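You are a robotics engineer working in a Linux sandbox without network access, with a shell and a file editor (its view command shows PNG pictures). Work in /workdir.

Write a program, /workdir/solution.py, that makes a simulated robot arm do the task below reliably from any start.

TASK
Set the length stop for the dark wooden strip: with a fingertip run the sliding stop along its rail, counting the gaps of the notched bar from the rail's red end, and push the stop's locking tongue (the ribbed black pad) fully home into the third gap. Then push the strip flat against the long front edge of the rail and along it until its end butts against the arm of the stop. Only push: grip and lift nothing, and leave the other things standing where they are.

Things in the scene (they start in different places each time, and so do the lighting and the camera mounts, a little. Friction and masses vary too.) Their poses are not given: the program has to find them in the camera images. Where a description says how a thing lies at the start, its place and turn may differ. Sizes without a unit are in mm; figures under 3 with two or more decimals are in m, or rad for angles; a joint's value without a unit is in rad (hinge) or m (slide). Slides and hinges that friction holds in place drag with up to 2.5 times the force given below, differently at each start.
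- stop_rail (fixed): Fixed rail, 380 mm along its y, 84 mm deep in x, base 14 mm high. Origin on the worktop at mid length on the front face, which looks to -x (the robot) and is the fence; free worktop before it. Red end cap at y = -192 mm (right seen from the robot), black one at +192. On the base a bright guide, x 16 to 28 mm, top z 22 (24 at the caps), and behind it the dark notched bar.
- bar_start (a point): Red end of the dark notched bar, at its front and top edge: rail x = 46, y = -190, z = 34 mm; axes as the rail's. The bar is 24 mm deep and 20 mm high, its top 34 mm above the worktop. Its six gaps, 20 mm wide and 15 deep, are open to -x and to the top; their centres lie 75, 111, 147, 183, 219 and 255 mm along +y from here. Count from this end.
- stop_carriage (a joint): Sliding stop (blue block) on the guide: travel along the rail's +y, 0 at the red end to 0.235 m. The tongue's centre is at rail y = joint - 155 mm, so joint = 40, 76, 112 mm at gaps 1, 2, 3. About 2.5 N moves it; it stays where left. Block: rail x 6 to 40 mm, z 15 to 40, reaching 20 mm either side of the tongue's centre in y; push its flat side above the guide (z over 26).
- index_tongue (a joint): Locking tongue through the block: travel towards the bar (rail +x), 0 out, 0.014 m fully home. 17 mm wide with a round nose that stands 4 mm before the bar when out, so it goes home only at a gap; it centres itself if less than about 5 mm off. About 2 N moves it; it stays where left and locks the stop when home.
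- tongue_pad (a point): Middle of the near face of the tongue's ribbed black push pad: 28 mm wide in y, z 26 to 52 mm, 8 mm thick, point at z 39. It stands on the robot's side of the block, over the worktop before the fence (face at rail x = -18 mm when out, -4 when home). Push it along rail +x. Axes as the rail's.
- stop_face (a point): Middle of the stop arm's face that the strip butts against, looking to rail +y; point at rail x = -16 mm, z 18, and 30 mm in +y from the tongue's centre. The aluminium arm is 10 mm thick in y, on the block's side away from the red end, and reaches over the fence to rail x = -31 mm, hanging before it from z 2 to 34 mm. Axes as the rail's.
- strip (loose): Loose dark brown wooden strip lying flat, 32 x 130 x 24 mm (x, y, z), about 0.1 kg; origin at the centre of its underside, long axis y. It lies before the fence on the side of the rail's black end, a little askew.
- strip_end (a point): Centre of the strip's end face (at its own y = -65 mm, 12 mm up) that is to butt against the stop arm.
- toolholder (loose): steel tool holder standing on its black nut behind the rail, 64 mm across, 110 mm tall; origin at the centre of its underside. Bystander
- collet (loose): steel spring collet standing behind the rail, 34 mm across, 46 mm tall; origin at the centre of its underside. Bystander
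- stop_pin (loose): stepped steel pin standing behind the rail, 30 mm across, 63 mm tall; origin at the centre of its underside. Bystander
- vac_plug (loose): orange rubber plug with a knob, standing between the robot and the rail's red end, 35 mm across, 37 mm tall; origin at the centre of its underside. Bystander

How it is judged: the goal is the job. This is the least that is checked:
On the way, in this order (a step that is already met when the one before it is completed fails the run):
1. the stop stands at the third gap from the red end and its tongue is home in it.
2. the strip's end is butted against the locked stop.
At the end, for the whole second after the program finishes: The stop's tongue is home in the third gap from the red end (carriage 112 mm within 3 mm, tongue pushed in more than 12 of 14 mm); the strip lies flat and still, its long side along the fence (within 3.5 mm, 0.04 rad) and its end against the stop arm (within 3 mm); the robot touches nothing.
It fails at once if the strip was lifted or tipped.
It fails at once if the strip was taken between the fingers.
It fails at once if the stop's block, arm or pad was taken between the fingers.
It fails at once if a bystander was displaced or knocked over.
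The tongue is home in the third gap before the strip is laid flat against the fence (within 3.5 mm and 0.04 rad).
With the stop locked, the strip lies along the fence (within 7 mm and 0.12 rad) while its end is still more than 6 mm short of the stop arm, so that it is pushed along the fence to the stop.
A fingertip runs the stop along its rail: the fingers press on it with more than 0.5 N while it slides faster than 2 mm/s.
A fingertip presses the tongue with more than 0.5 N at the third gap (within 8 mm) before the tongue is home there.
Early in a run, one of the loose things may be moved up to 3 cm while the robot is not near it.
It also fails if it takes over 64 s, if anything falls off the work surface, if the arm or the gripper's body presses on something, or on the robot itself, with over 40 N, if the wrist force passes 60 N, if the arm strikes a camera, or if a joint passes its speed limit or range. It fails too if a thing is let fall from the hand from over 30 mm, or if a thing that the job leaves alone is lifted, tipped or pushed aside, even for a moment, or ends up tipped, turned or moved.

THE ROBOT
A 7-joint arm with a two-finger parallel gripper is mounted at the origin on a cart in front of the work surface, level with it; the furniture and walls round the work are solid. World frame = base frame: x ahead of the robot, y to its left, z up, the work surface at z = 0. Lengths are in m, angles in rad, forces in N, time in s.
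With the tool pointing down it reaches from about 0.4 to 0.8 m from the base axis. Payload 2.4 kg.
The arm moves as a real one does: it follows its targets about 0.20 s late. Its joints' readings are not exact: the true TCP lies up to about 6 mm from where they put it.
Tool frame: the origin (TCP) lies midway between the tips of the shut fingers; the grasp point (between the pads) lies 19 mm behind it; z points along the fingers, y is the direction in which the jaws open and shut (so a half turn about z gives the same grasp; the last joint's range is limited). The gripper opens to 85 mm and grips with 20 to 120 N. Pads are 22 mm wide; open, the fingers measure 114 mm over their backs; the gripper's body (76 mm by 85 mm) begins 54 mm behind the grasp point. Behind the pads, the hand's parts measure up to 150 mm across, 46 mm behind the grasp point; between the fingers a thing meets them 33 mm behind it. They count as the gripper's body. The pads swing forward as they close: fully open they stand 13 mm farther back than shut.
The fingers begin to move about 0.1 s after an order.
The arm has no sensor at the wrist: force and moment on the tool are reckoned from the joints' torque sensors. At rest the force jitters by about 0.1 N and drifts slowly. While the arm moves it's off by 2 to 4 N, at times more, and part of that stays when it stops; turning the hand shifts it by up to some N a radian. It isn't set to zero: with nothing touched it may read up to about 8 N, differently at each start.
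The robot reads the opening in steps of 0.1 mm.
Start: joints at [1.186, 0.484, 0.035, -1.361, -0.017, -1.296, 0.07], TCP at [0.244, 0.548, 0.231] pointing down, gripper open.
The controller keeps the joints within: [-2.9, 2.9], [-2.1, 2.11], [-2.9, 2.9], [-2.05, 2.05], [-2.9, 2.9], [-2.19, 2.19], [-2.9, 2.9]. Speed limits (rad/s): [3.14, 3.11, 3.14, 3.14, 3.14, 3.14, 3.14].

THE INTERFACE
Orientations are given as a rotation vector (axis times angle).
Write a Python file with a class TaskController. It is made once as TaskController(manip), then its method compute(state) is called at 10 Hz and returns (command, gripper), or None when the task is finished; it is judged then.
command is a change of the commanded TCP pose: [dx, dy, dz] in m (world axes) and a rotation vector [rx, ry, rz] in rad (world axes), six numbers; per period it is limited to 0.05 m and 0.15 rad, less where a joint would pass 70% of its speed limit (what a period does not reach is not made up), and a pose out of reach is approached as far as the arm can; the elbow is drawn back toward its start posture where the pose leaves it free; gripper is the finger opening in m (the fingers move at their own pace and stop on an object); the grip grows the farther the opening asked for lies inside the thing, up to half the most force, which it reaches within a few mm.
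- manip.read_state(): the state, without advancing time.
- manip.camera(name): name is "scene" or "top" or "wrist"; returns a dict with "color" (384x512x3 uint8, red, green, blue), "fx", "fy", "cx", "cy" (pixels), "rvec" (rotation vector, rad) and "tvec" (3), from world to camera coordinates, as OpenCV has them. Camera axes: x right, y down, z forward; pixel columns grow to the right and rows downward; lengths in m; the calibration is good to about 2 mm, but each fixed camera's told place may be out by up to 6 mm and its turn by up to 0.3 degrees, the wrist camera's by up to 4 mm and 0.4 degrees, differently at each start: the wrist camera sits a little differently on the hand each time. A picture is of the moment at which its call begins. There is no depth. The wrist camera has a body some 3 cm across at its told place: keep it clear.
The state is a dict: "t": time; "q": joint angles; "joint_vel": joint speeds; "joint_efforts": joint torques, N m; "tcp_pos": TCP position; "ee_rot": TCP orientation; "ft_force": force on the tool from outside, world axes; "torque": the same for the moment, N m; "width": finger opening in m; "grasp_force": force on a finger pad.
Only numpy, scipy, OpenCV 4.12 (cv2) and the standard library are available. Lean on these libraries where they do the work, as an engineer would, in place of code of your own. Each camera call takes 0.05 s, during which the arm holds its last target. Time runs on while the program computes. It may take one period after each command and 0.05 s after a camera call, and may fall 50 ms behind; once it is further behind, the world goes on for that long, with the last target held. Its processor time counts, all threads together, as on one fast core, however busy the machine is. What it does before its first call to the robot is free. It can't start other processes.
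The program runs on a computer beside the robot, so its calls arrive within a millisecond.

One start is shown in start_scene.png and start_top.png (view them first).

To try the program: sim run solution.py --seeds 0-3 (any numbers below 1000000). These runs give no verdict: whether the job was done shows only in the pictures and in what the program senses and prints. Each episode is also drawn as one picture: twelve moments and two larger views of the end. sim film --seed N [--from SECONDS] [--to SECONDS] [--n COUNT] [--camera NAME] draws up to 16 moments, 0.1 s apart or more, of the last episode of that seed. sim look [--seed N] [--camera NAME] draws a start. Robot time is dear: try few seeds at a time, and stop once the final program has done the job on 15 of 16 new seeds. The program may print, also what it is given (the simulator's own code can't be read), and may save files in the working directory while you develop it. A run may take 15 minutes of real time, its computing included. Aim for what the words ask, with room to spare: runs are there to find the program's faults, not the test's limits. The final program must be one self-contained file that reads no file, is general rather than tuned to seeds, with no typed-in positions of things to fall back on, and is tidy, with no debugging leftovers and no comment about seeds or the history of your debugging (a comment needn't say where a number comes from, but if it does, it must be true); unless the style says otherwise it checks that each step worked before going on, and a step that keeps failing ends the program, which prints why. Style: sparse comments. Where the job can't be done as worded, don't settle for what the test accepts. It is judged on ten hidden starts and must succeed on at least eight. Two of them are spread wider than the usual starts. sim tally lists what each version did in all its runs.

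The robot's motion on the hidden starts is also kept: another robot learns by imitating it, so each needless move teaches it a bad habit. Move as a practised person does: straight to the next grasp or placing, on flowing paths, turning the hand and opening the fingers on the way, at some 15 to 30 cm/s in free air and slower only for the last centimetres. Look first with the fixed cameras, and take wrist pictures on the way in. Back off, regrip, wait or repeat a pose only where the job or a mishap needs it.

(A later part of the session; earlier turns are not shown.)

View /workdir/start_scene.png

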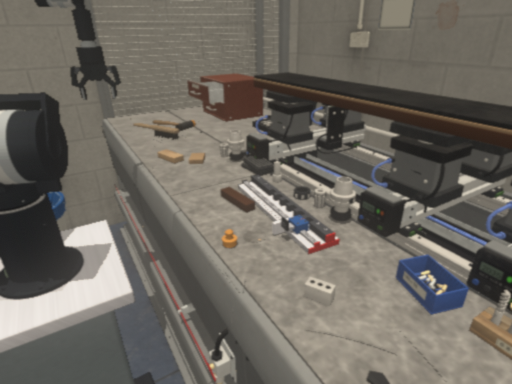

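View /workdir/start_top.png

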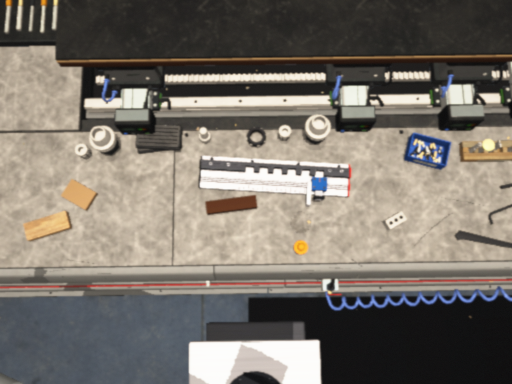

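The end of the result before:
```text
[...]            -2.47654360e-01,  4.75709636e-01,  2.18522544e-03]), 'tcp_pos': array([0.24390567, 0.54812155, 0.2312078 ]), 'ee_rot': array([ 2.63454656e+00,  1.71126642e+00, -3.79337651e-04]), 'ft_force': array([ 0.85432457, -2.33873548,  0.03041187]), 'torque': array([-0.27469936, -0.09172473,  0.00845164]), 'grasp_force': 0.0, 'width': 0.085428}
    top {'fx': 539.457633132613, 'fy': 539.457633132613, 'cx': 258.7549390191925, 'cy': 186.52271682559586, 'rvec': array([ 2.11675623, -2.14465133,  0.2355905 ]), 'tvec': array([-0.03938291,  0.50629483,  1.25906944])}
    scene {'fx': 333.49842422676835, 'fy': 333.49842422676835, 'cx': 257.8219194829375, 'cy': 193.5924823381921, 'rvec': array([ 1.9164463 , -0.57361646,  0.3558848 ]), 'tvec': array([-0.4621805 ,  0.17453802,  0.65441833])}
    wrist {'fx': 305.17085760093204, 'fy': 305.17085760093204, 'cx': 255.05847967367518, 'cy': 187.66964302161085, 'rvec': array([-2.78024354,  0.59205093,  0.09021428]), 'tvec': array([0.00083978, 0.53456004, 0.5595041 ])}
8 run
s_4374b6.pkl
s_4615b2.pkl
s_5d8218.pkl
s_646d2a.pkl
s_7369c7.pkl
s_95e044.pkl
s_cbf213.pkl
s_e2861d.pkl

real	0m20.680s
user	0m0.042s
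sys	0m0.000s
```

```bash
cd /workdir; cat > ana0.py <<'E'
import pickle,numpy as np,cv2
from scipy.spatial.transform import Rotation as R
np.set_printoptions(precision=4,suppress=True)
H="cbf213 7369c7 95e044 4615b2 646d2a 5d8218 e2861d 4374b6".split()
def ortho(c,z,x0=.35,x1=.85,y0=-.4,y1=.35,res=.001):
    X,Y=np.meshgrid(np.arange(x1,x0,-res),np.arange(y1,y0,-res),indexing='ij')
    P=np.stack([X,Y,0*X+z],-1)@R.from_rotvec(c['rvec']).as_matrix().T+c['tvec']
    return cv2.remap(c['color'],(c['fx']*P[...,0]/P[...,2]+c['cx']).astype('f4'),(c['fy']*P[...,1]/P[...,2]+c['cy']).astype('f4'),cv2.INTER_CUBIC)
ims=[]
for h in H:
    d=pickle.load(open(f'data/s_{h}.pkl','rb'))
    for n in('top','scene','wrist'):
        Rm=R.from_rotvec(d[n]['rvec']).as_matrix(); C=-Rm.T@d[n]['tvec']
        if h==H[0]:print(n,C,Rm[2])
    Rt=R.from_rotvec(d['state']['ee_rot']).as_matrix()
    if h==H[0]:print(Rt,Rt.T@(C-d['state']['tcp_pos']),Rt.T@Rm.T)
    ims.append(ortho(d['top'],.02,.4,.8))
    print((d['top']['color'].astype(float)-d['top2']['color']).std())
cv2.imwrite('pics/z.png',np.vstack([np.hstack(ims[i:i+2]) for i in range(0,8,2)])[...,::-1])
E
python3 ana0.py
```

View /workdir/pics/z.png

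```text
top [ 0.2519 -0.0089  1.3416] [ 0.2091 -0.0019 -0.9779]
scene [ 0.1205 -0.7055  0.4186] [ 0.4492  0.7845 -0.4275]
wrist [0.2751 0.6192 0.3737] [-0.1217 -0.2737 -0.9541]
[[ 0.4066  0.9136 -0.0002]
 [ 0.9136 -0.4066 -0.0002]
 [-0.0002 -0.0001 -1.    ]] [ 0.0776 -0.0004 -0.1425] [[-0.0009 -0.9541 -0.2993]
 [ 1.     -0.001   0.0002]
 [-0.0005 -0.2993  0.9541]]
0.8692349093293377
0.8942717497840736
0.8785897477293545
0.878734951121798
0.9075036035940673
0.8914821603283598
0.8991766152245445
0.9215617895766989
```

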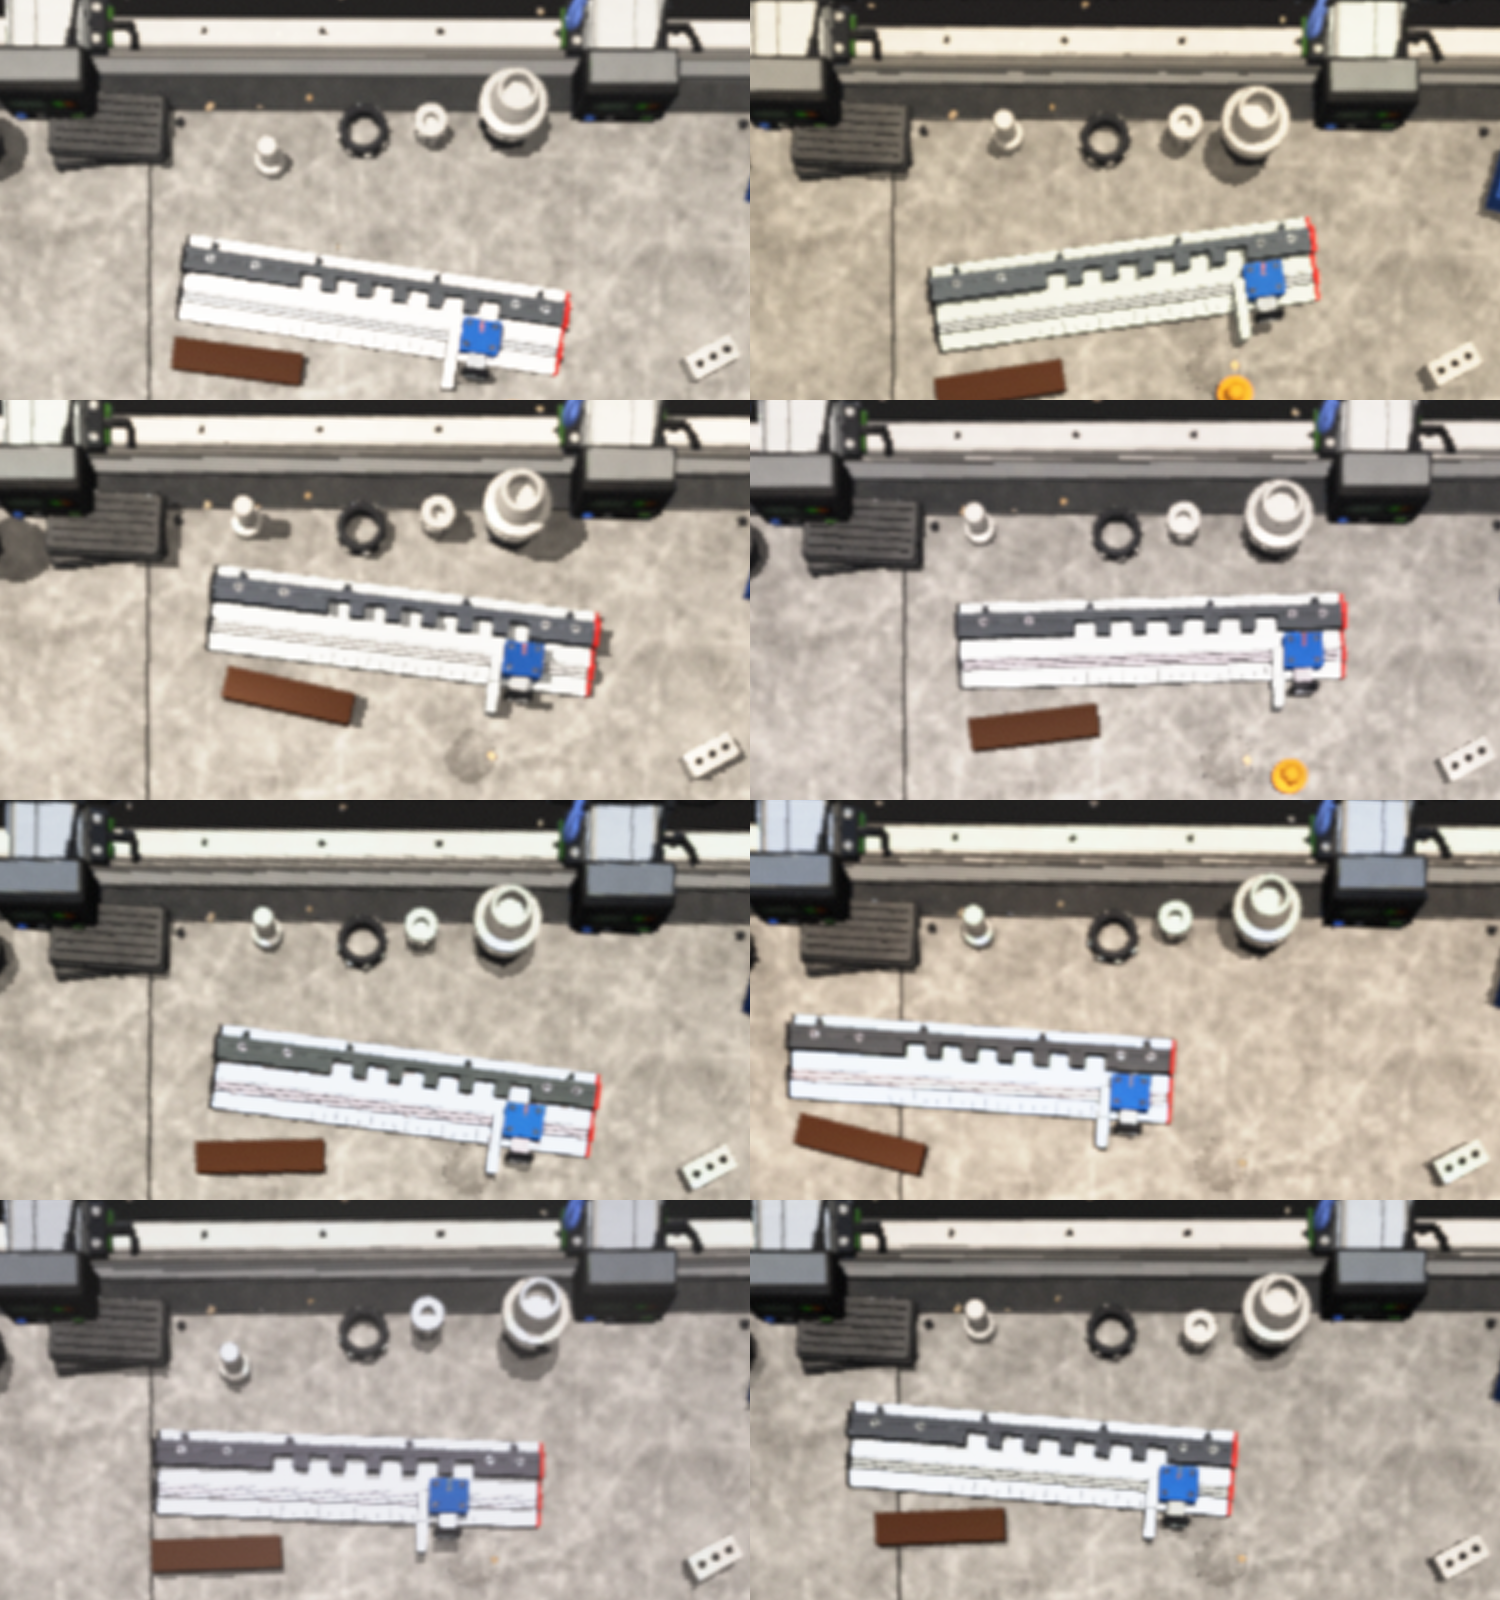

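```bash
cd /workdir; cat > vis0.py <<'E'
import numpy as np,cv2
from scipy.spatial.transform import Rotation as R
GAPS=np.array([75,111,147,183,219,255])*1e-3-.19
def project(c,P):
    P=P@R.from_rotvec(c['rvec']).as_matrix().T+c['tvec']
    return np.stack([c['fx']*P[...,0]/P[...,2]+c['cx'],c['fy']*P[...,1]/P[...,2]+c['cy']],-1)
def find_rail(c):
    res=.0025
    X,Y=np.meshgrid(np.arange(.25,.9,res),np.arange(-.55,.55,res),indexing='ij')
    uv=project(c,np.stack([X,Y,0*X+.026],-1)).astype('f4')
    g=cv2.remap(cv2.cvtColor(c['color'],cv2.COLOR_RGB2GRAY),uv,None,cv2.INTER_LINEAR).astype('f4')
    u,v=np.meshgrid(np.arange(-60,61)*res,np.arange(-88,89)*res,indexing='ij')
    best=(-1,)
    for a in np.arange(-.5,.51,.025):
        x=u*np.cos(a)+v*np.sin(a)+.042;y=-u*np.sin(a)+v*np.cos(a)
        base=(abs(y)<.19)&(x>0)&(x<.084)
        bar=base&(x>.046)&(x<.07)&~((x<.061)&(abs(y[...,None]-GAPS).min(-1)<.01))
        T=(base*1.-bar*2.).astype('f4')
        _,s,_,(j,i)=cv2.minMaxLoc(cv2.matchTemplate(g,T,cv2.TM_CCOEFF_NORMED))
        if s>best[0]:best=(s,X[i+60,0]-.042*np.cos(a),Y[0,j+88]-.042*np.sin(a),a)
    return best
if __name__=='__main__':
    import pickle,time
    for h in "cbf213 7369c7 95e044 4615b2 646d2a 5d8218 e2861d 4374b6".split():
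        d=pickle.load(open(f'data/s_{h}.pkl','rb'));t=time.process_time()
        print(np.round(find_rail(d['top']),4),time.process_time()-t)
E
python3 vis0.py
cat > probe1.py <<'E'
import pickle,hashlib
exec(open('/workdir/vis0.py').read().split("if __name__")[0])
class TaskController:
    def __init__(s,m): s.m=m; s.g=s.run(); s.log=[]; s.pics=[]
    def compute(s,st):
        s.st=st
        r=next(s.g,None)
        if r is None: pickle.dump((s.log,s.pics,s.rail),open(f'/workdir/data/p1_{s.h}.pkl','wb'))
        else: s.log.append((st,s.p.copy()))
        return r
    def pic(s,n='wrist'):
        st=s.m.read_state(); s.pics.append((n,st,s.m.camera(n)))
    def move(s,p,T,w=0.,every=0):
        a=s.rail[3]; p=np.array([s.rail[1],s.rail[2],0])+R.from_euler('z',a).apply(p)
        r=R.from_euler('z',a)*R.from_euler('x',np.pi)
        p0=s.p.copy(); dr=(r*s.r.inv()).as_rotvec(); n=int(T*10); f0=0
        for i in range(1,n+1):
            f=.5-.5*np.cos(np.pi*i/n)
            if every and i%every==0: s.pic()
            d=(p-p0)*(f-f0); s.p=s.p+d
            yield np.r_[d,dr*(f-f0)],w
            f0=f
        s.r=r
    def wait(s,n):
        for _ in range(n): yield np.zeros(6),0.
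    def run(s):
        s.p=s.st['tcp_pos'].copy(); s.r=R.from_rotvec(s.st['ee_rot'])
        s.pic('top'); c=s.pics[0][2]; s.pic()
        s.h=hashlib.md5(np.asarray(c['tvec']).tobytes()).hexdigest()[:6]
        s.rail=find_rail(c)
        yield from s.move([0,-.05,.14],3.2,every=4)
        yield from s.wait(5); s.pic()
        yield from s.move([.023,-.17,.065],1.2,every=4)
        yield from s.wait(5); s.pic(); s.pic('scene'); s.pic('top')
        yield from s.move([-.04,-.043,.075],1.2)
        yield from s.wait(5); s.pic()
        yield from s.move([-.08,.12,.05],1.5)
        yield from s.wait(5); s.pic(); s.pic('top')
        yield from s.move([-.04,-.0,.05],1.2)
        yield from s.move([-.04,-.0,.012],1.)
        yield from s.wait(5); s.pic(); s.pic('scene')
        f0=s.st['ft_force']
        for i in range(50):
            if s.st['ft_force'][2]-f0[2]>12: break
            s.p=s.p+[0,0,-.0005]
            yield np.array([0,0,-.0005,0,0,0]),0.
        yield from s.wait(5); s.pic()
        yield from s.move([-.04,0,.05],.8)
E
sim run probe1.py --seeds 0
```

```text
[ 0.5663  0.4535 -0.0162 -0.15  ] 0.20619091300000014
[ 0.5077  0.4733 -0.0277  0.125 ] 0.20837168799999994
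[ 0.4232  0.5283 -0.0473 -0.125 ] 0.24761156400000028
[ 0.4639  0.518  -0.051   0.025 ] 0.20405116200000029
[ 0.5034  0.4683 -0.0498 -0.125 ] 0.2025422240000001
[ 0.4619  0.4906  0.1231 -0.075 ] 0.2087721469999999
[ 0.483   0.4805  0.0035 -0.025 ] 0.183314282
[ 0.5034  0.5006  0.0631 -0.075 ] 0.18534276400000005
seed 0: ran (18.27 s, 0.12 s of it while the program computed)
  peaks (forces smoothed over 0.04 s; joint_speed as a share of its limit): {'wrist_N': 20.49, 'joint_speed': 0.16}
seed 0 drawn, picture: /workdir/pics/film_9_0.png
1 run
```

```bash
cd /workdir; cat > ana1.py <<'E'
import pickle,numpy as np,cv2
np.set_printoptions(precision=4,suppress=True,linewidth=200)
log,pics,rail=pickle.load(open('data/p1_cbf213.pkl','rb'))
for st,p in log[:40:2]+log[-55:]: print(round(st['t'],2),st['tcp_pos'],(p-st['tcp_pos'])*1000,st['ft_force'].round(1),st['width'])
W=[c['color'] for n,s,c in pics if n=='wrist'];print(len(W))
W=W[2:]
while len(W)%4:W.append(W[0]*0)
cv2.imwrite('pics/z.png',np.vstack([np.hstack(W[i:i+4]) for i in range(0,len(W),4)])[...,::-1])
E
python3 ana1.py
```

View /workdir/pics/z.png

View /workdir/pics/film_9_0.png

```text
0.0 [0.2439 0.5481 0.2312] [ 0.4866 -1.4778 -0.2196] [ 2.1  2.2 -3.5] 0.085428
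0.42 [0.2439 0.5482 0.2318] [  4.3298 -13.2463  -2.5313] [ 2.1  2.  -3.5] 0.073206
0.68 [0.247  0.5382 0.23  ] [  8.8623 -26.3341  -4.1836] [ 1.9  2.5 -4.3] 0.036162
0.88 [0.2527 0.5217 0.2273] [ 14.1758 -43.2402  -6.4499] [ 2.1  3.4 -3.1] 0.004662
1.12 [0.2645 0.4869 0.2226] [ 16.3594 -50.9895  -8.0486] [ 2.7  2.8 -4.5] 0.0
1.32 [0.2754 0.4542 0.2175] [ 21.9217 -68.3151 -10.3708] [ 2.   2.8 -3. ] 0.0
1.57 [0.2938 0.3991 0.2097] [ 21.8543 -68.7523 -10.8632] [ 2.5  2.4 -3.8] 0.0
1.77 [0.3088 0.3543 0.2028] [ 26.2471 -82.9931 -12.7615] [ 4.6  2.6 -5.3] 0.0
2.02 [0.3309 0.2872 0.1931] [ 23.9923 -76.0312 -11.9347] [ 4.9  2.5 -5.8] 0.0
2.23 [0.3478 0.2375 0.1853] [ 26.4998 -85.3841 -12.8798] [ 3.5  1.1 -4.6] 0.0
2.48 [0.3702 0.1687 0.1758] [ 22.3975 -72.1452 -11.6687] [ 6.  -0.4 -4.5] 0.0
2.67 [0.386  0.1213 0.1687] [ 23.0676 -74.7824 -12.0175] [ 6.5  0.5 -4. ] 0.0
2.92 [0.4038 0.0605 0.1587] [ 19.2268 -56.4774  -8.3786] [ 7.6 -1.5 -4.8] 0.0
3.12 [0.4163 0.0227 0.1532] [ 17.7511 -52.1288  -7.8251] [ 7.4 -2.8 -5.7] 0.0
3.38 [ 0.4299 -0.0201  0.1468] [ 11.7566 -32.3907  -4.8561] [ 6.3 -3.4 -4.1] 0.0
3.58 [ 0.4375 -0.0428  0.1437] [  8.0499 -21.392   -3.4723] [ 5.5 -1.9 -4.6] 0.0
3.83 [ 0.4441 -0.0613  0.1409] [ 1.9144 -4.3268 -0.9042] [ 7.  -3.8 -4.9] 0.0
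4.03 [ 0.4455 -0.0643  0.1399] [ 0.4961 -1.3792  0.0699] [ 6.1 -2.9 -4.2] 0.0
4.22 [ 0.4466 -0.0652  0.1399] [-0.6347 -0.5049  0.0874] [ 6.7 -2.7 -4.3] 0.0
4.47 [ 0.4465 -0.0655  0.1402] [-0.2012 -8.3186 -5.1998] [ 6.8 -2.9 -4.9] 0.0
11.32 [0.4108 0.0084 0.0497] [  3.1252 -18.687    0.314 ] [ 5.4 -4.3 -5.9] 0.0
11.43 [ 0.4123 -0.0007  0.0498] [ 1.6229 -9.5505 -0.7115] [ 6.5 -3.5 -5.3] 0.0
11.53 [ 0.4133 -0.0063  0.0499] [ 0.62   -3.9956 -3.4889] [ 6.5 -2.9 -4.9] 0.0
11.62 [ 0.4136 -0.0088  0.0495] [ 0.2915 -1.4454 -7.3635] [ 6.6 -2.6 -4.4] 0.0
11.72 [ 0.4136 -0.01    0.0483] [  0.3203  -0.2938 -11.391 ] [ 7.3 -2.8 -4.2] 0.0
11.82 [ 0.4147 -0.0105  0.0458] [ -0.7807   0.2753 -14.7564] [ 7.5 -3.1 -4.3] 0.0
11.93 [ 0.4152 -0.0102  0.0416] [ -1.2988  -0.0457 -16.4277] [ 8.6 -3.1 -4.1] 0.0
12.03 [ 0.4146 -0.0101  0.0361] [ -0.68    -0.1476 -16.2352] [ 7.8 -4.6 -5. ] 0.0
12.12 [ 0.4142 -0.0102  0.0303] [ -0.2991  -0.0916 -14.6591] [ 8.1 -3.7 -4.3] 0.0
12.22 [ 0.4141 -0.0102  0.0247] [ -0.1644  -0.031  -11.8088] [ 7.5 -3.2 -4.6] 0.0
12.32 [ 0.414  -0.0103  0.0198] [-0.044   0.0144 -7.8424] [ 6.3 -2.1 -4. ] 0.0
12.43 [ 0.4139 -0.0103  0.0161] [ 0.014   0.026  -4.0871] [ 6.2 -3.  -4. ] 0.0
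12.53 [ 0.4139 -0.0103  0.0138] [ 0.0301  0.0509 -1.7735] [ 7.2 -2.9 -3.9] 0.0
12.62 [ 0.414  -0.0103  0.0128] [-0.0534  0.0488 -0.7695] [ 7.3 -2.7 -3.9] 0.0
12.72 [ 0.4141 -0.0103  0.0124] [-0.156   0.0133 -0.4426] [ 7.4 -2.6 -3.8] 0.0
12.82 [ 0.4141 -0.0102  0.0123] [-0.1895 -0.019  -0.3032] [ 7.6 -2.5 -3.7] 0.0
12.93 [ 0.4141 -0.0102  0.0122] [-0.1781 -0.0301 -0.718 ] [ 7.6 -2.6 -3.7] 0.0
13.12 [ 0.4141 -0.0102  0.0121] [-0.1396 -0.0266 -1.0891] [ 7.7 -2.7 -3.5] 0.0
13.22 [ 0.4141 -0.0102  0.0119] [-0.1292 -0.0112 -1.3518] [ 7.7 -2.9 -3.5] 0.0
13.32 [ 0.414  -0.0102  0.0114] [-0.0939 -0.0054 -1.4312] [ 7.2 -3.3 -3.5] 0.0
13.43 [ 0.414  -0.0102  0.011 ] [-0.0832 -0.0008 -1.4579] [ 6.8 -2.9 -3.5] 0.0
13.53 [ 0.414  -0.0102  0.0105] [-0.0635  0.0018 -1.4558] [ 6.5 -2.7 -3.3] 0.0
13.62 [ 0.414  -0.0102  0.01  ] [-0.071  -0.0068 -1.4705] [ 6.8 -3.2 -3.6] 0.0
13.72 [ 0.414  -0.0102  0.0095] [-0.0609 -0.0017 -1.4743] [ 6.9 -3.2 -3.8] 0.0
13.82 [ 0.414  -0.0102  0.009 ] [-0.0744  0.0021 -1.4833] [ 7.1 -3.2 -3.8] 0.0
13.93 [ 0.414  -0.0102  0.0085] [-0.0679 -0.0057 -1.4759] [ 6.7 -3.  -3.4] 0.0
14.03 [ 0.414  -0.0103  0.008 ] [-0.0774  0.0046 -1.4878] [ 6.6 -2.7 -3.5] 0.0
14.12 [ 0.414  -0.0102  0.0075] [-0.0721 -0.0127 -1.4841] [ 6.5 -2.6 -3.4] 0.0
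14.22 [ 0.414  -0.0102  0.007 ] [-0.0802 -0.0088 -1.4839] [ 6.3 -2.6 -3.2] 0.0
14.32 [ 0.414  -0.0103  0.0065] [-0.0689  0.0049 -1.4812] [ 6.3 -2.8 -3.4] 0.0
14.43 [ 0.414  -0.0102  0.006 ] [-0.09   -0.0014 -1.4916] [ 6.4 -3.1 -3.3] 0.0
14.53 [ 0.414  -0.0102  0.0055] [-0.0753  0.0019 -1.4844] [ 6.4 -3.2 -3.1] 0.0
14.62 [ 0.414  -0.0102  0.005 ] [-0.069  -0.0045 -1.4769] [ 6.3 -3.5 -3.6] 0.0
14.72 [ 0.414  -0.0103  0.0045] [-0.0732  0.0119 -1.4879] [ 6.3 -3.3 -3.8] 0.0
14.82 [ 0.414  -0.0102  0.004 ] [-0.0759  0.0019 -1.4911] [ 6.5 -3.3 -3.7] 0.0
14.93 [ 0.414  -0.0103  0.0035] [-0.0842  0.008  -1.4924] [ 6.7 -3.6 -3.9] 0.0
15.03 [ 0.414  -0.0103  0.003 ] [-0.0704  0.0139 -1.4936] [ 6.6 -3.3 -3.7] 0.0
15.12 [ 0.414  -0.0102  0.0025] [-0.0769 -0.0086 -1.4848] [ 6.2 -3.5 -3.4] 0.0
15.22 [ 0.414  -0.0102  0.002 ] [-0.093  -0.0008 -1.4911] [ 6.2 -3.8 -3.2] 0.0
15.32 [ 0.414  -0.0102  0.0015] [-0.0655  0.003  -1.4817] [ 6.4 -3.9 -3.3] 0.0
15.43 [ 0.414  -0.0103  0.001 ] [-0.0559  0.0108 -1.4801] [ 6.4 -4.1 -3.6] 0.0
15.53 [ 0.414  -0.0102  0.0005] [-0.0748 -0.0027 -1.485 ] [ 6.  -4.3 -3.8] 0.0
15.62 [ 0.414  -0.0103  0.0002] [-0.0676  0.0053 -1.203 ] [ 4.8 -3.2  8.4] 0.0
15.72 [ 0.414  -0.0103  0.0002] [-0.0775  0.0185 -1.1859] [ 4.5 -3.2 12. ] 0.0
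15.82 [ 0.414  -0.0102  0.0002] [-0.0744  0.0028 -1.1736] [ 4.  -3.  15.2] 0.0
15.93 [ 0.414  -0.0102  0.0002] [-0.0715  0.0031 -1.1692] [ 3.5 -2.9 16.1] 0.0
16.02 [ 0.414  -0.0103  0.0002] [-0.0639  0.0062 -1.1692] [ 3.5 -3.  16.4] 0.0
16.12 [ 0.414  -0.0103  0.0002] [-0.0683  0.0164  0.7657] [ 3.5 -2.9 16.4] 0.0
16.27 [ 0.414  -0.0102  0.0002] [-0.073   0.0027  6.2977] [ 3.4 -2.9 16.5] 0.0
16.38 [ 0.414  -0.0102  0.0002] [-0.0732 -0.0116 14.5305] [ 5.2 -4.3  6.4] 0.0
16.48 [ 0.413  -0.0096  0.0016] [ 0.8901 -0.6147 22.9091] [ 8.1 -3.4 -4.9] 0.0
16.57 [ 0.412  -0.0102  0.0072] [ 1.9403 -0.0845 27.0973] [ 7.7 -3.7 -5.5] 0.0
16.68 [ 0.413  -0.0104  0.016 ] [ 0.8912  0.1866 26.5502] [ 6.8 -3.3 -5.5] 0.0
16.77 [ 0.4139 -0.0103  0.0257] [ 0.0612  0.0197 22.377 ] [ 7.1 -3.3 -6.1] 0.0
16.88 [ 0.4142 -0.0101  0.0348] [-0.2939 -0.1566 15.2437] [ 8.  -4.  -4.3] 0.0
18
```

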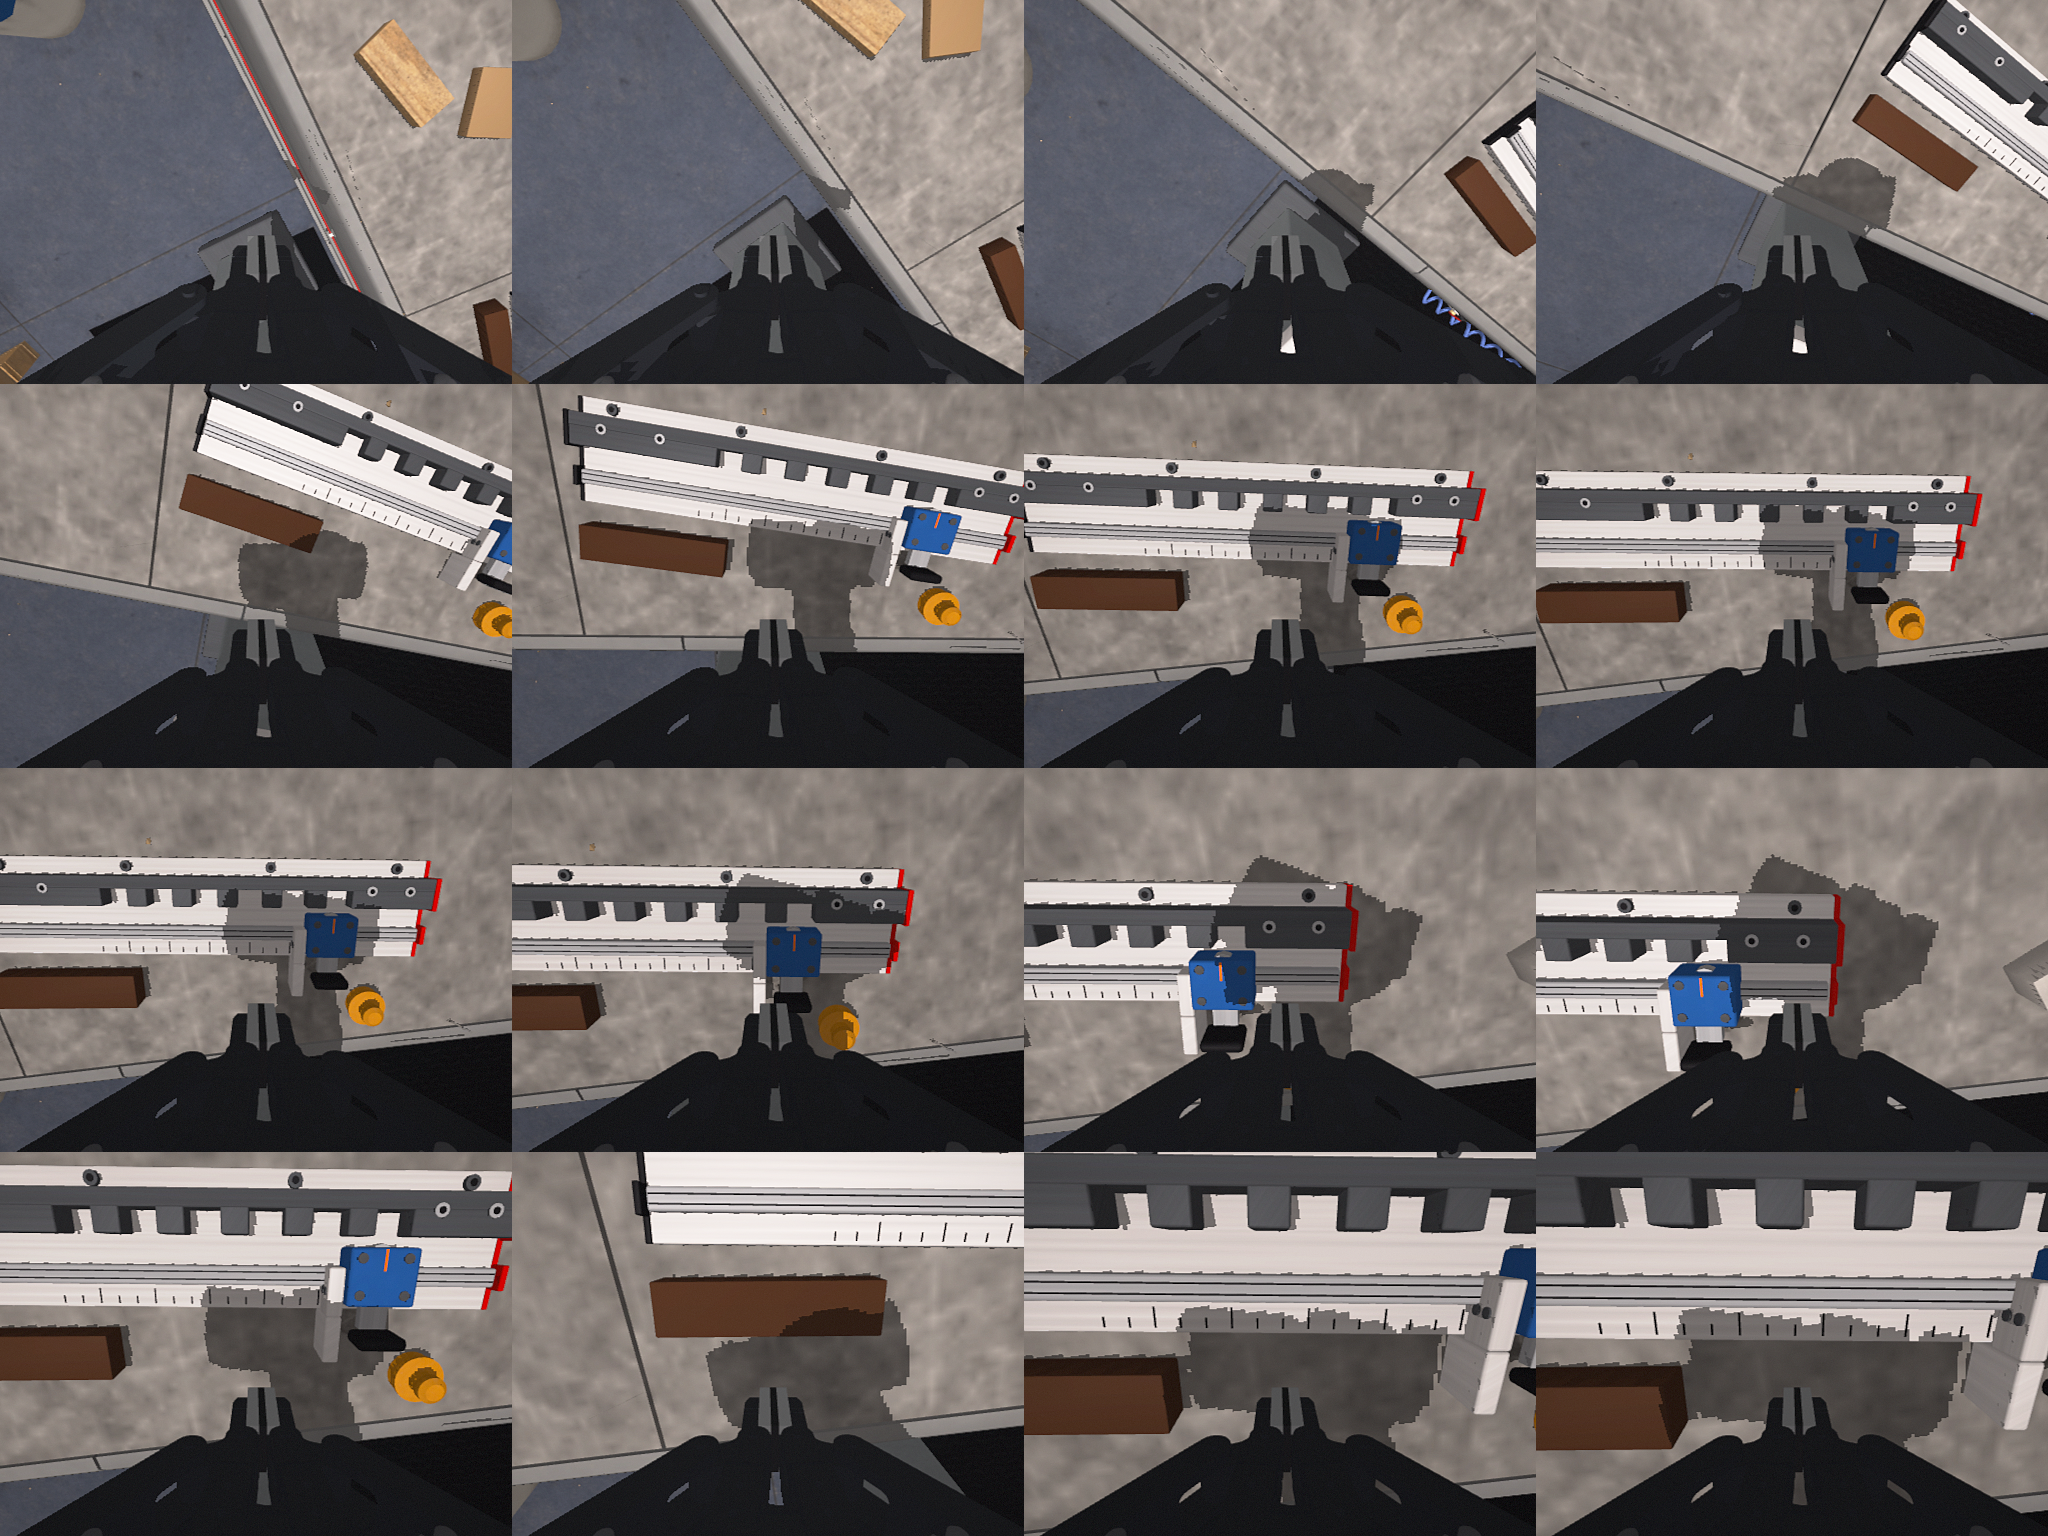

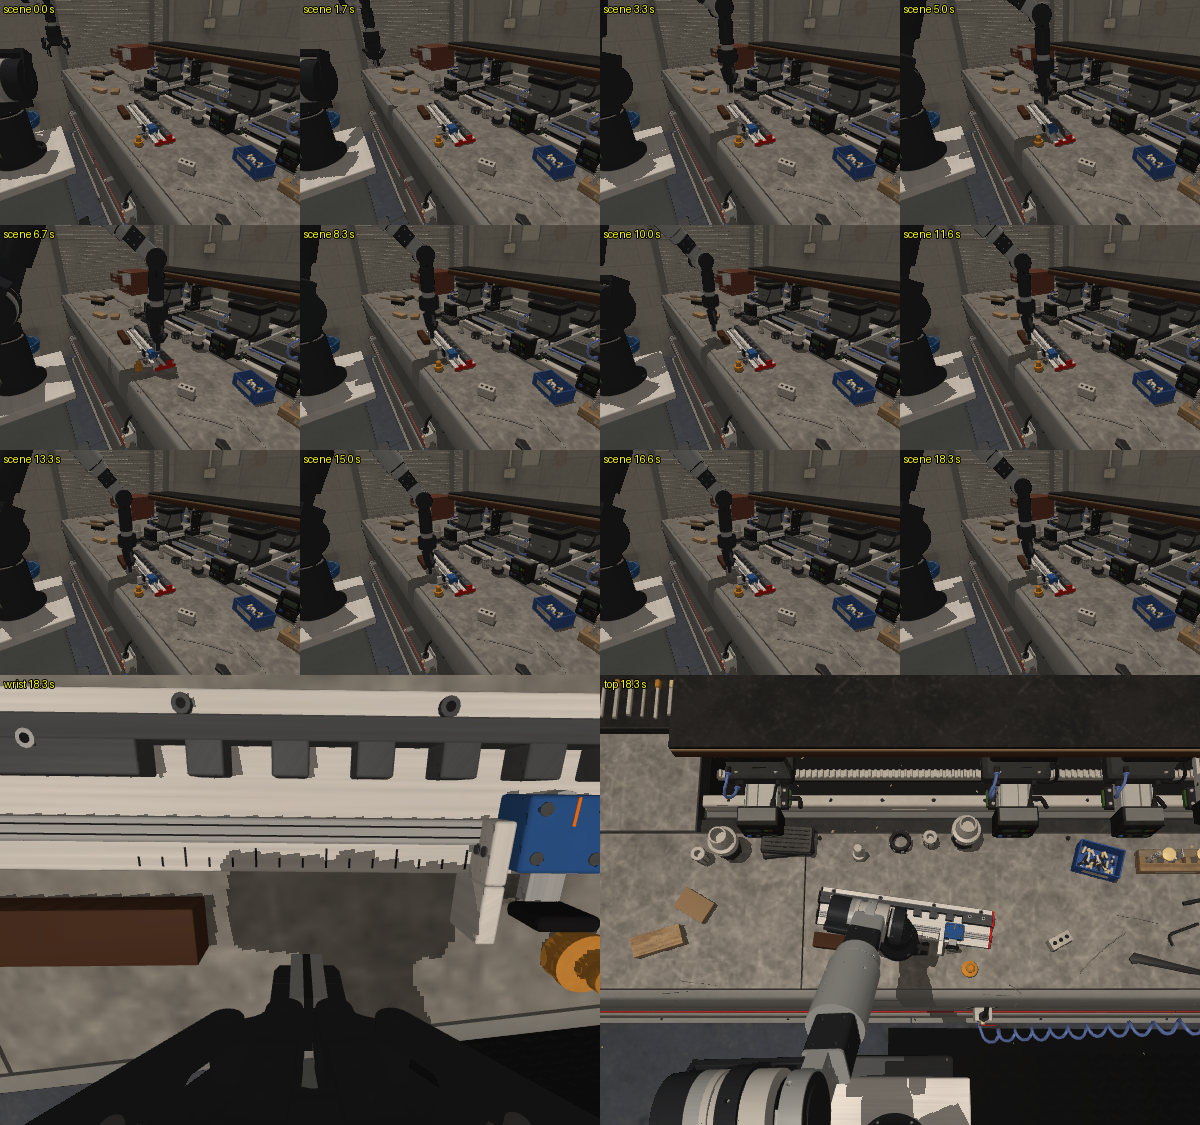

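```bash
cd /workdir; cat > ana2.py <<'E'
import pickle,numpy as np,cv2
from vis0 import *
log,pics,rail=pickle.load(open('data/p1_cbf213.pkl','rb'))
W=[(s,c) for n,s,c in pics if n=='wrist']
def crop(s,c,x0,y0,w,h,k,pts):
    im=cv2.resize((255*(c['color'][y0:y0+h,x0:x0+w]/255.)**.6).astype('u1'),None,fx=k,fy=k,interpolation=cv2.INTER_CUBIC)
    P=R.from_rotvec(s['ee_rot']).apply(np.array(pts)*1e-3)+s['tcp_pos']
    for u,v in project(c,P): cv2.circle(im,(int((u-x0+.5)*k),int((v-y0+.5)*k)),3,(255,0,0),-1)
    return im
pts=[(11,y,z) for y in(-7,0,7) for z in (0,-10,-20,-37)]+[(-11,0,0)]
a=crop(*W[15],200,215,120,100,7,pts);b=crop(*W[13],200,215,120,100,7,pts)
pts=[(x,y,z-13) for x in (11,-11) for y in(-42.7,42.7) for z in (0,-37)]
c=crop(*W[0],100,225,336,100,5,pts)
cv2.imwrite('pics/z.png',np.vstack([np.hstack([a,b]),c])[...,::-1])
cv2.imwrite('pics/z2.png',np.vstack([cv2.resize(W[i][1]['color'][:270],None,fx=3,fy=3,interpolation=cv2.INTER_CUBIC) for i in(14,13)])[...,::-1])
E
python3 ana2.py
```

View /workdir/pics/z.png

View /workdir/pics/z2.png

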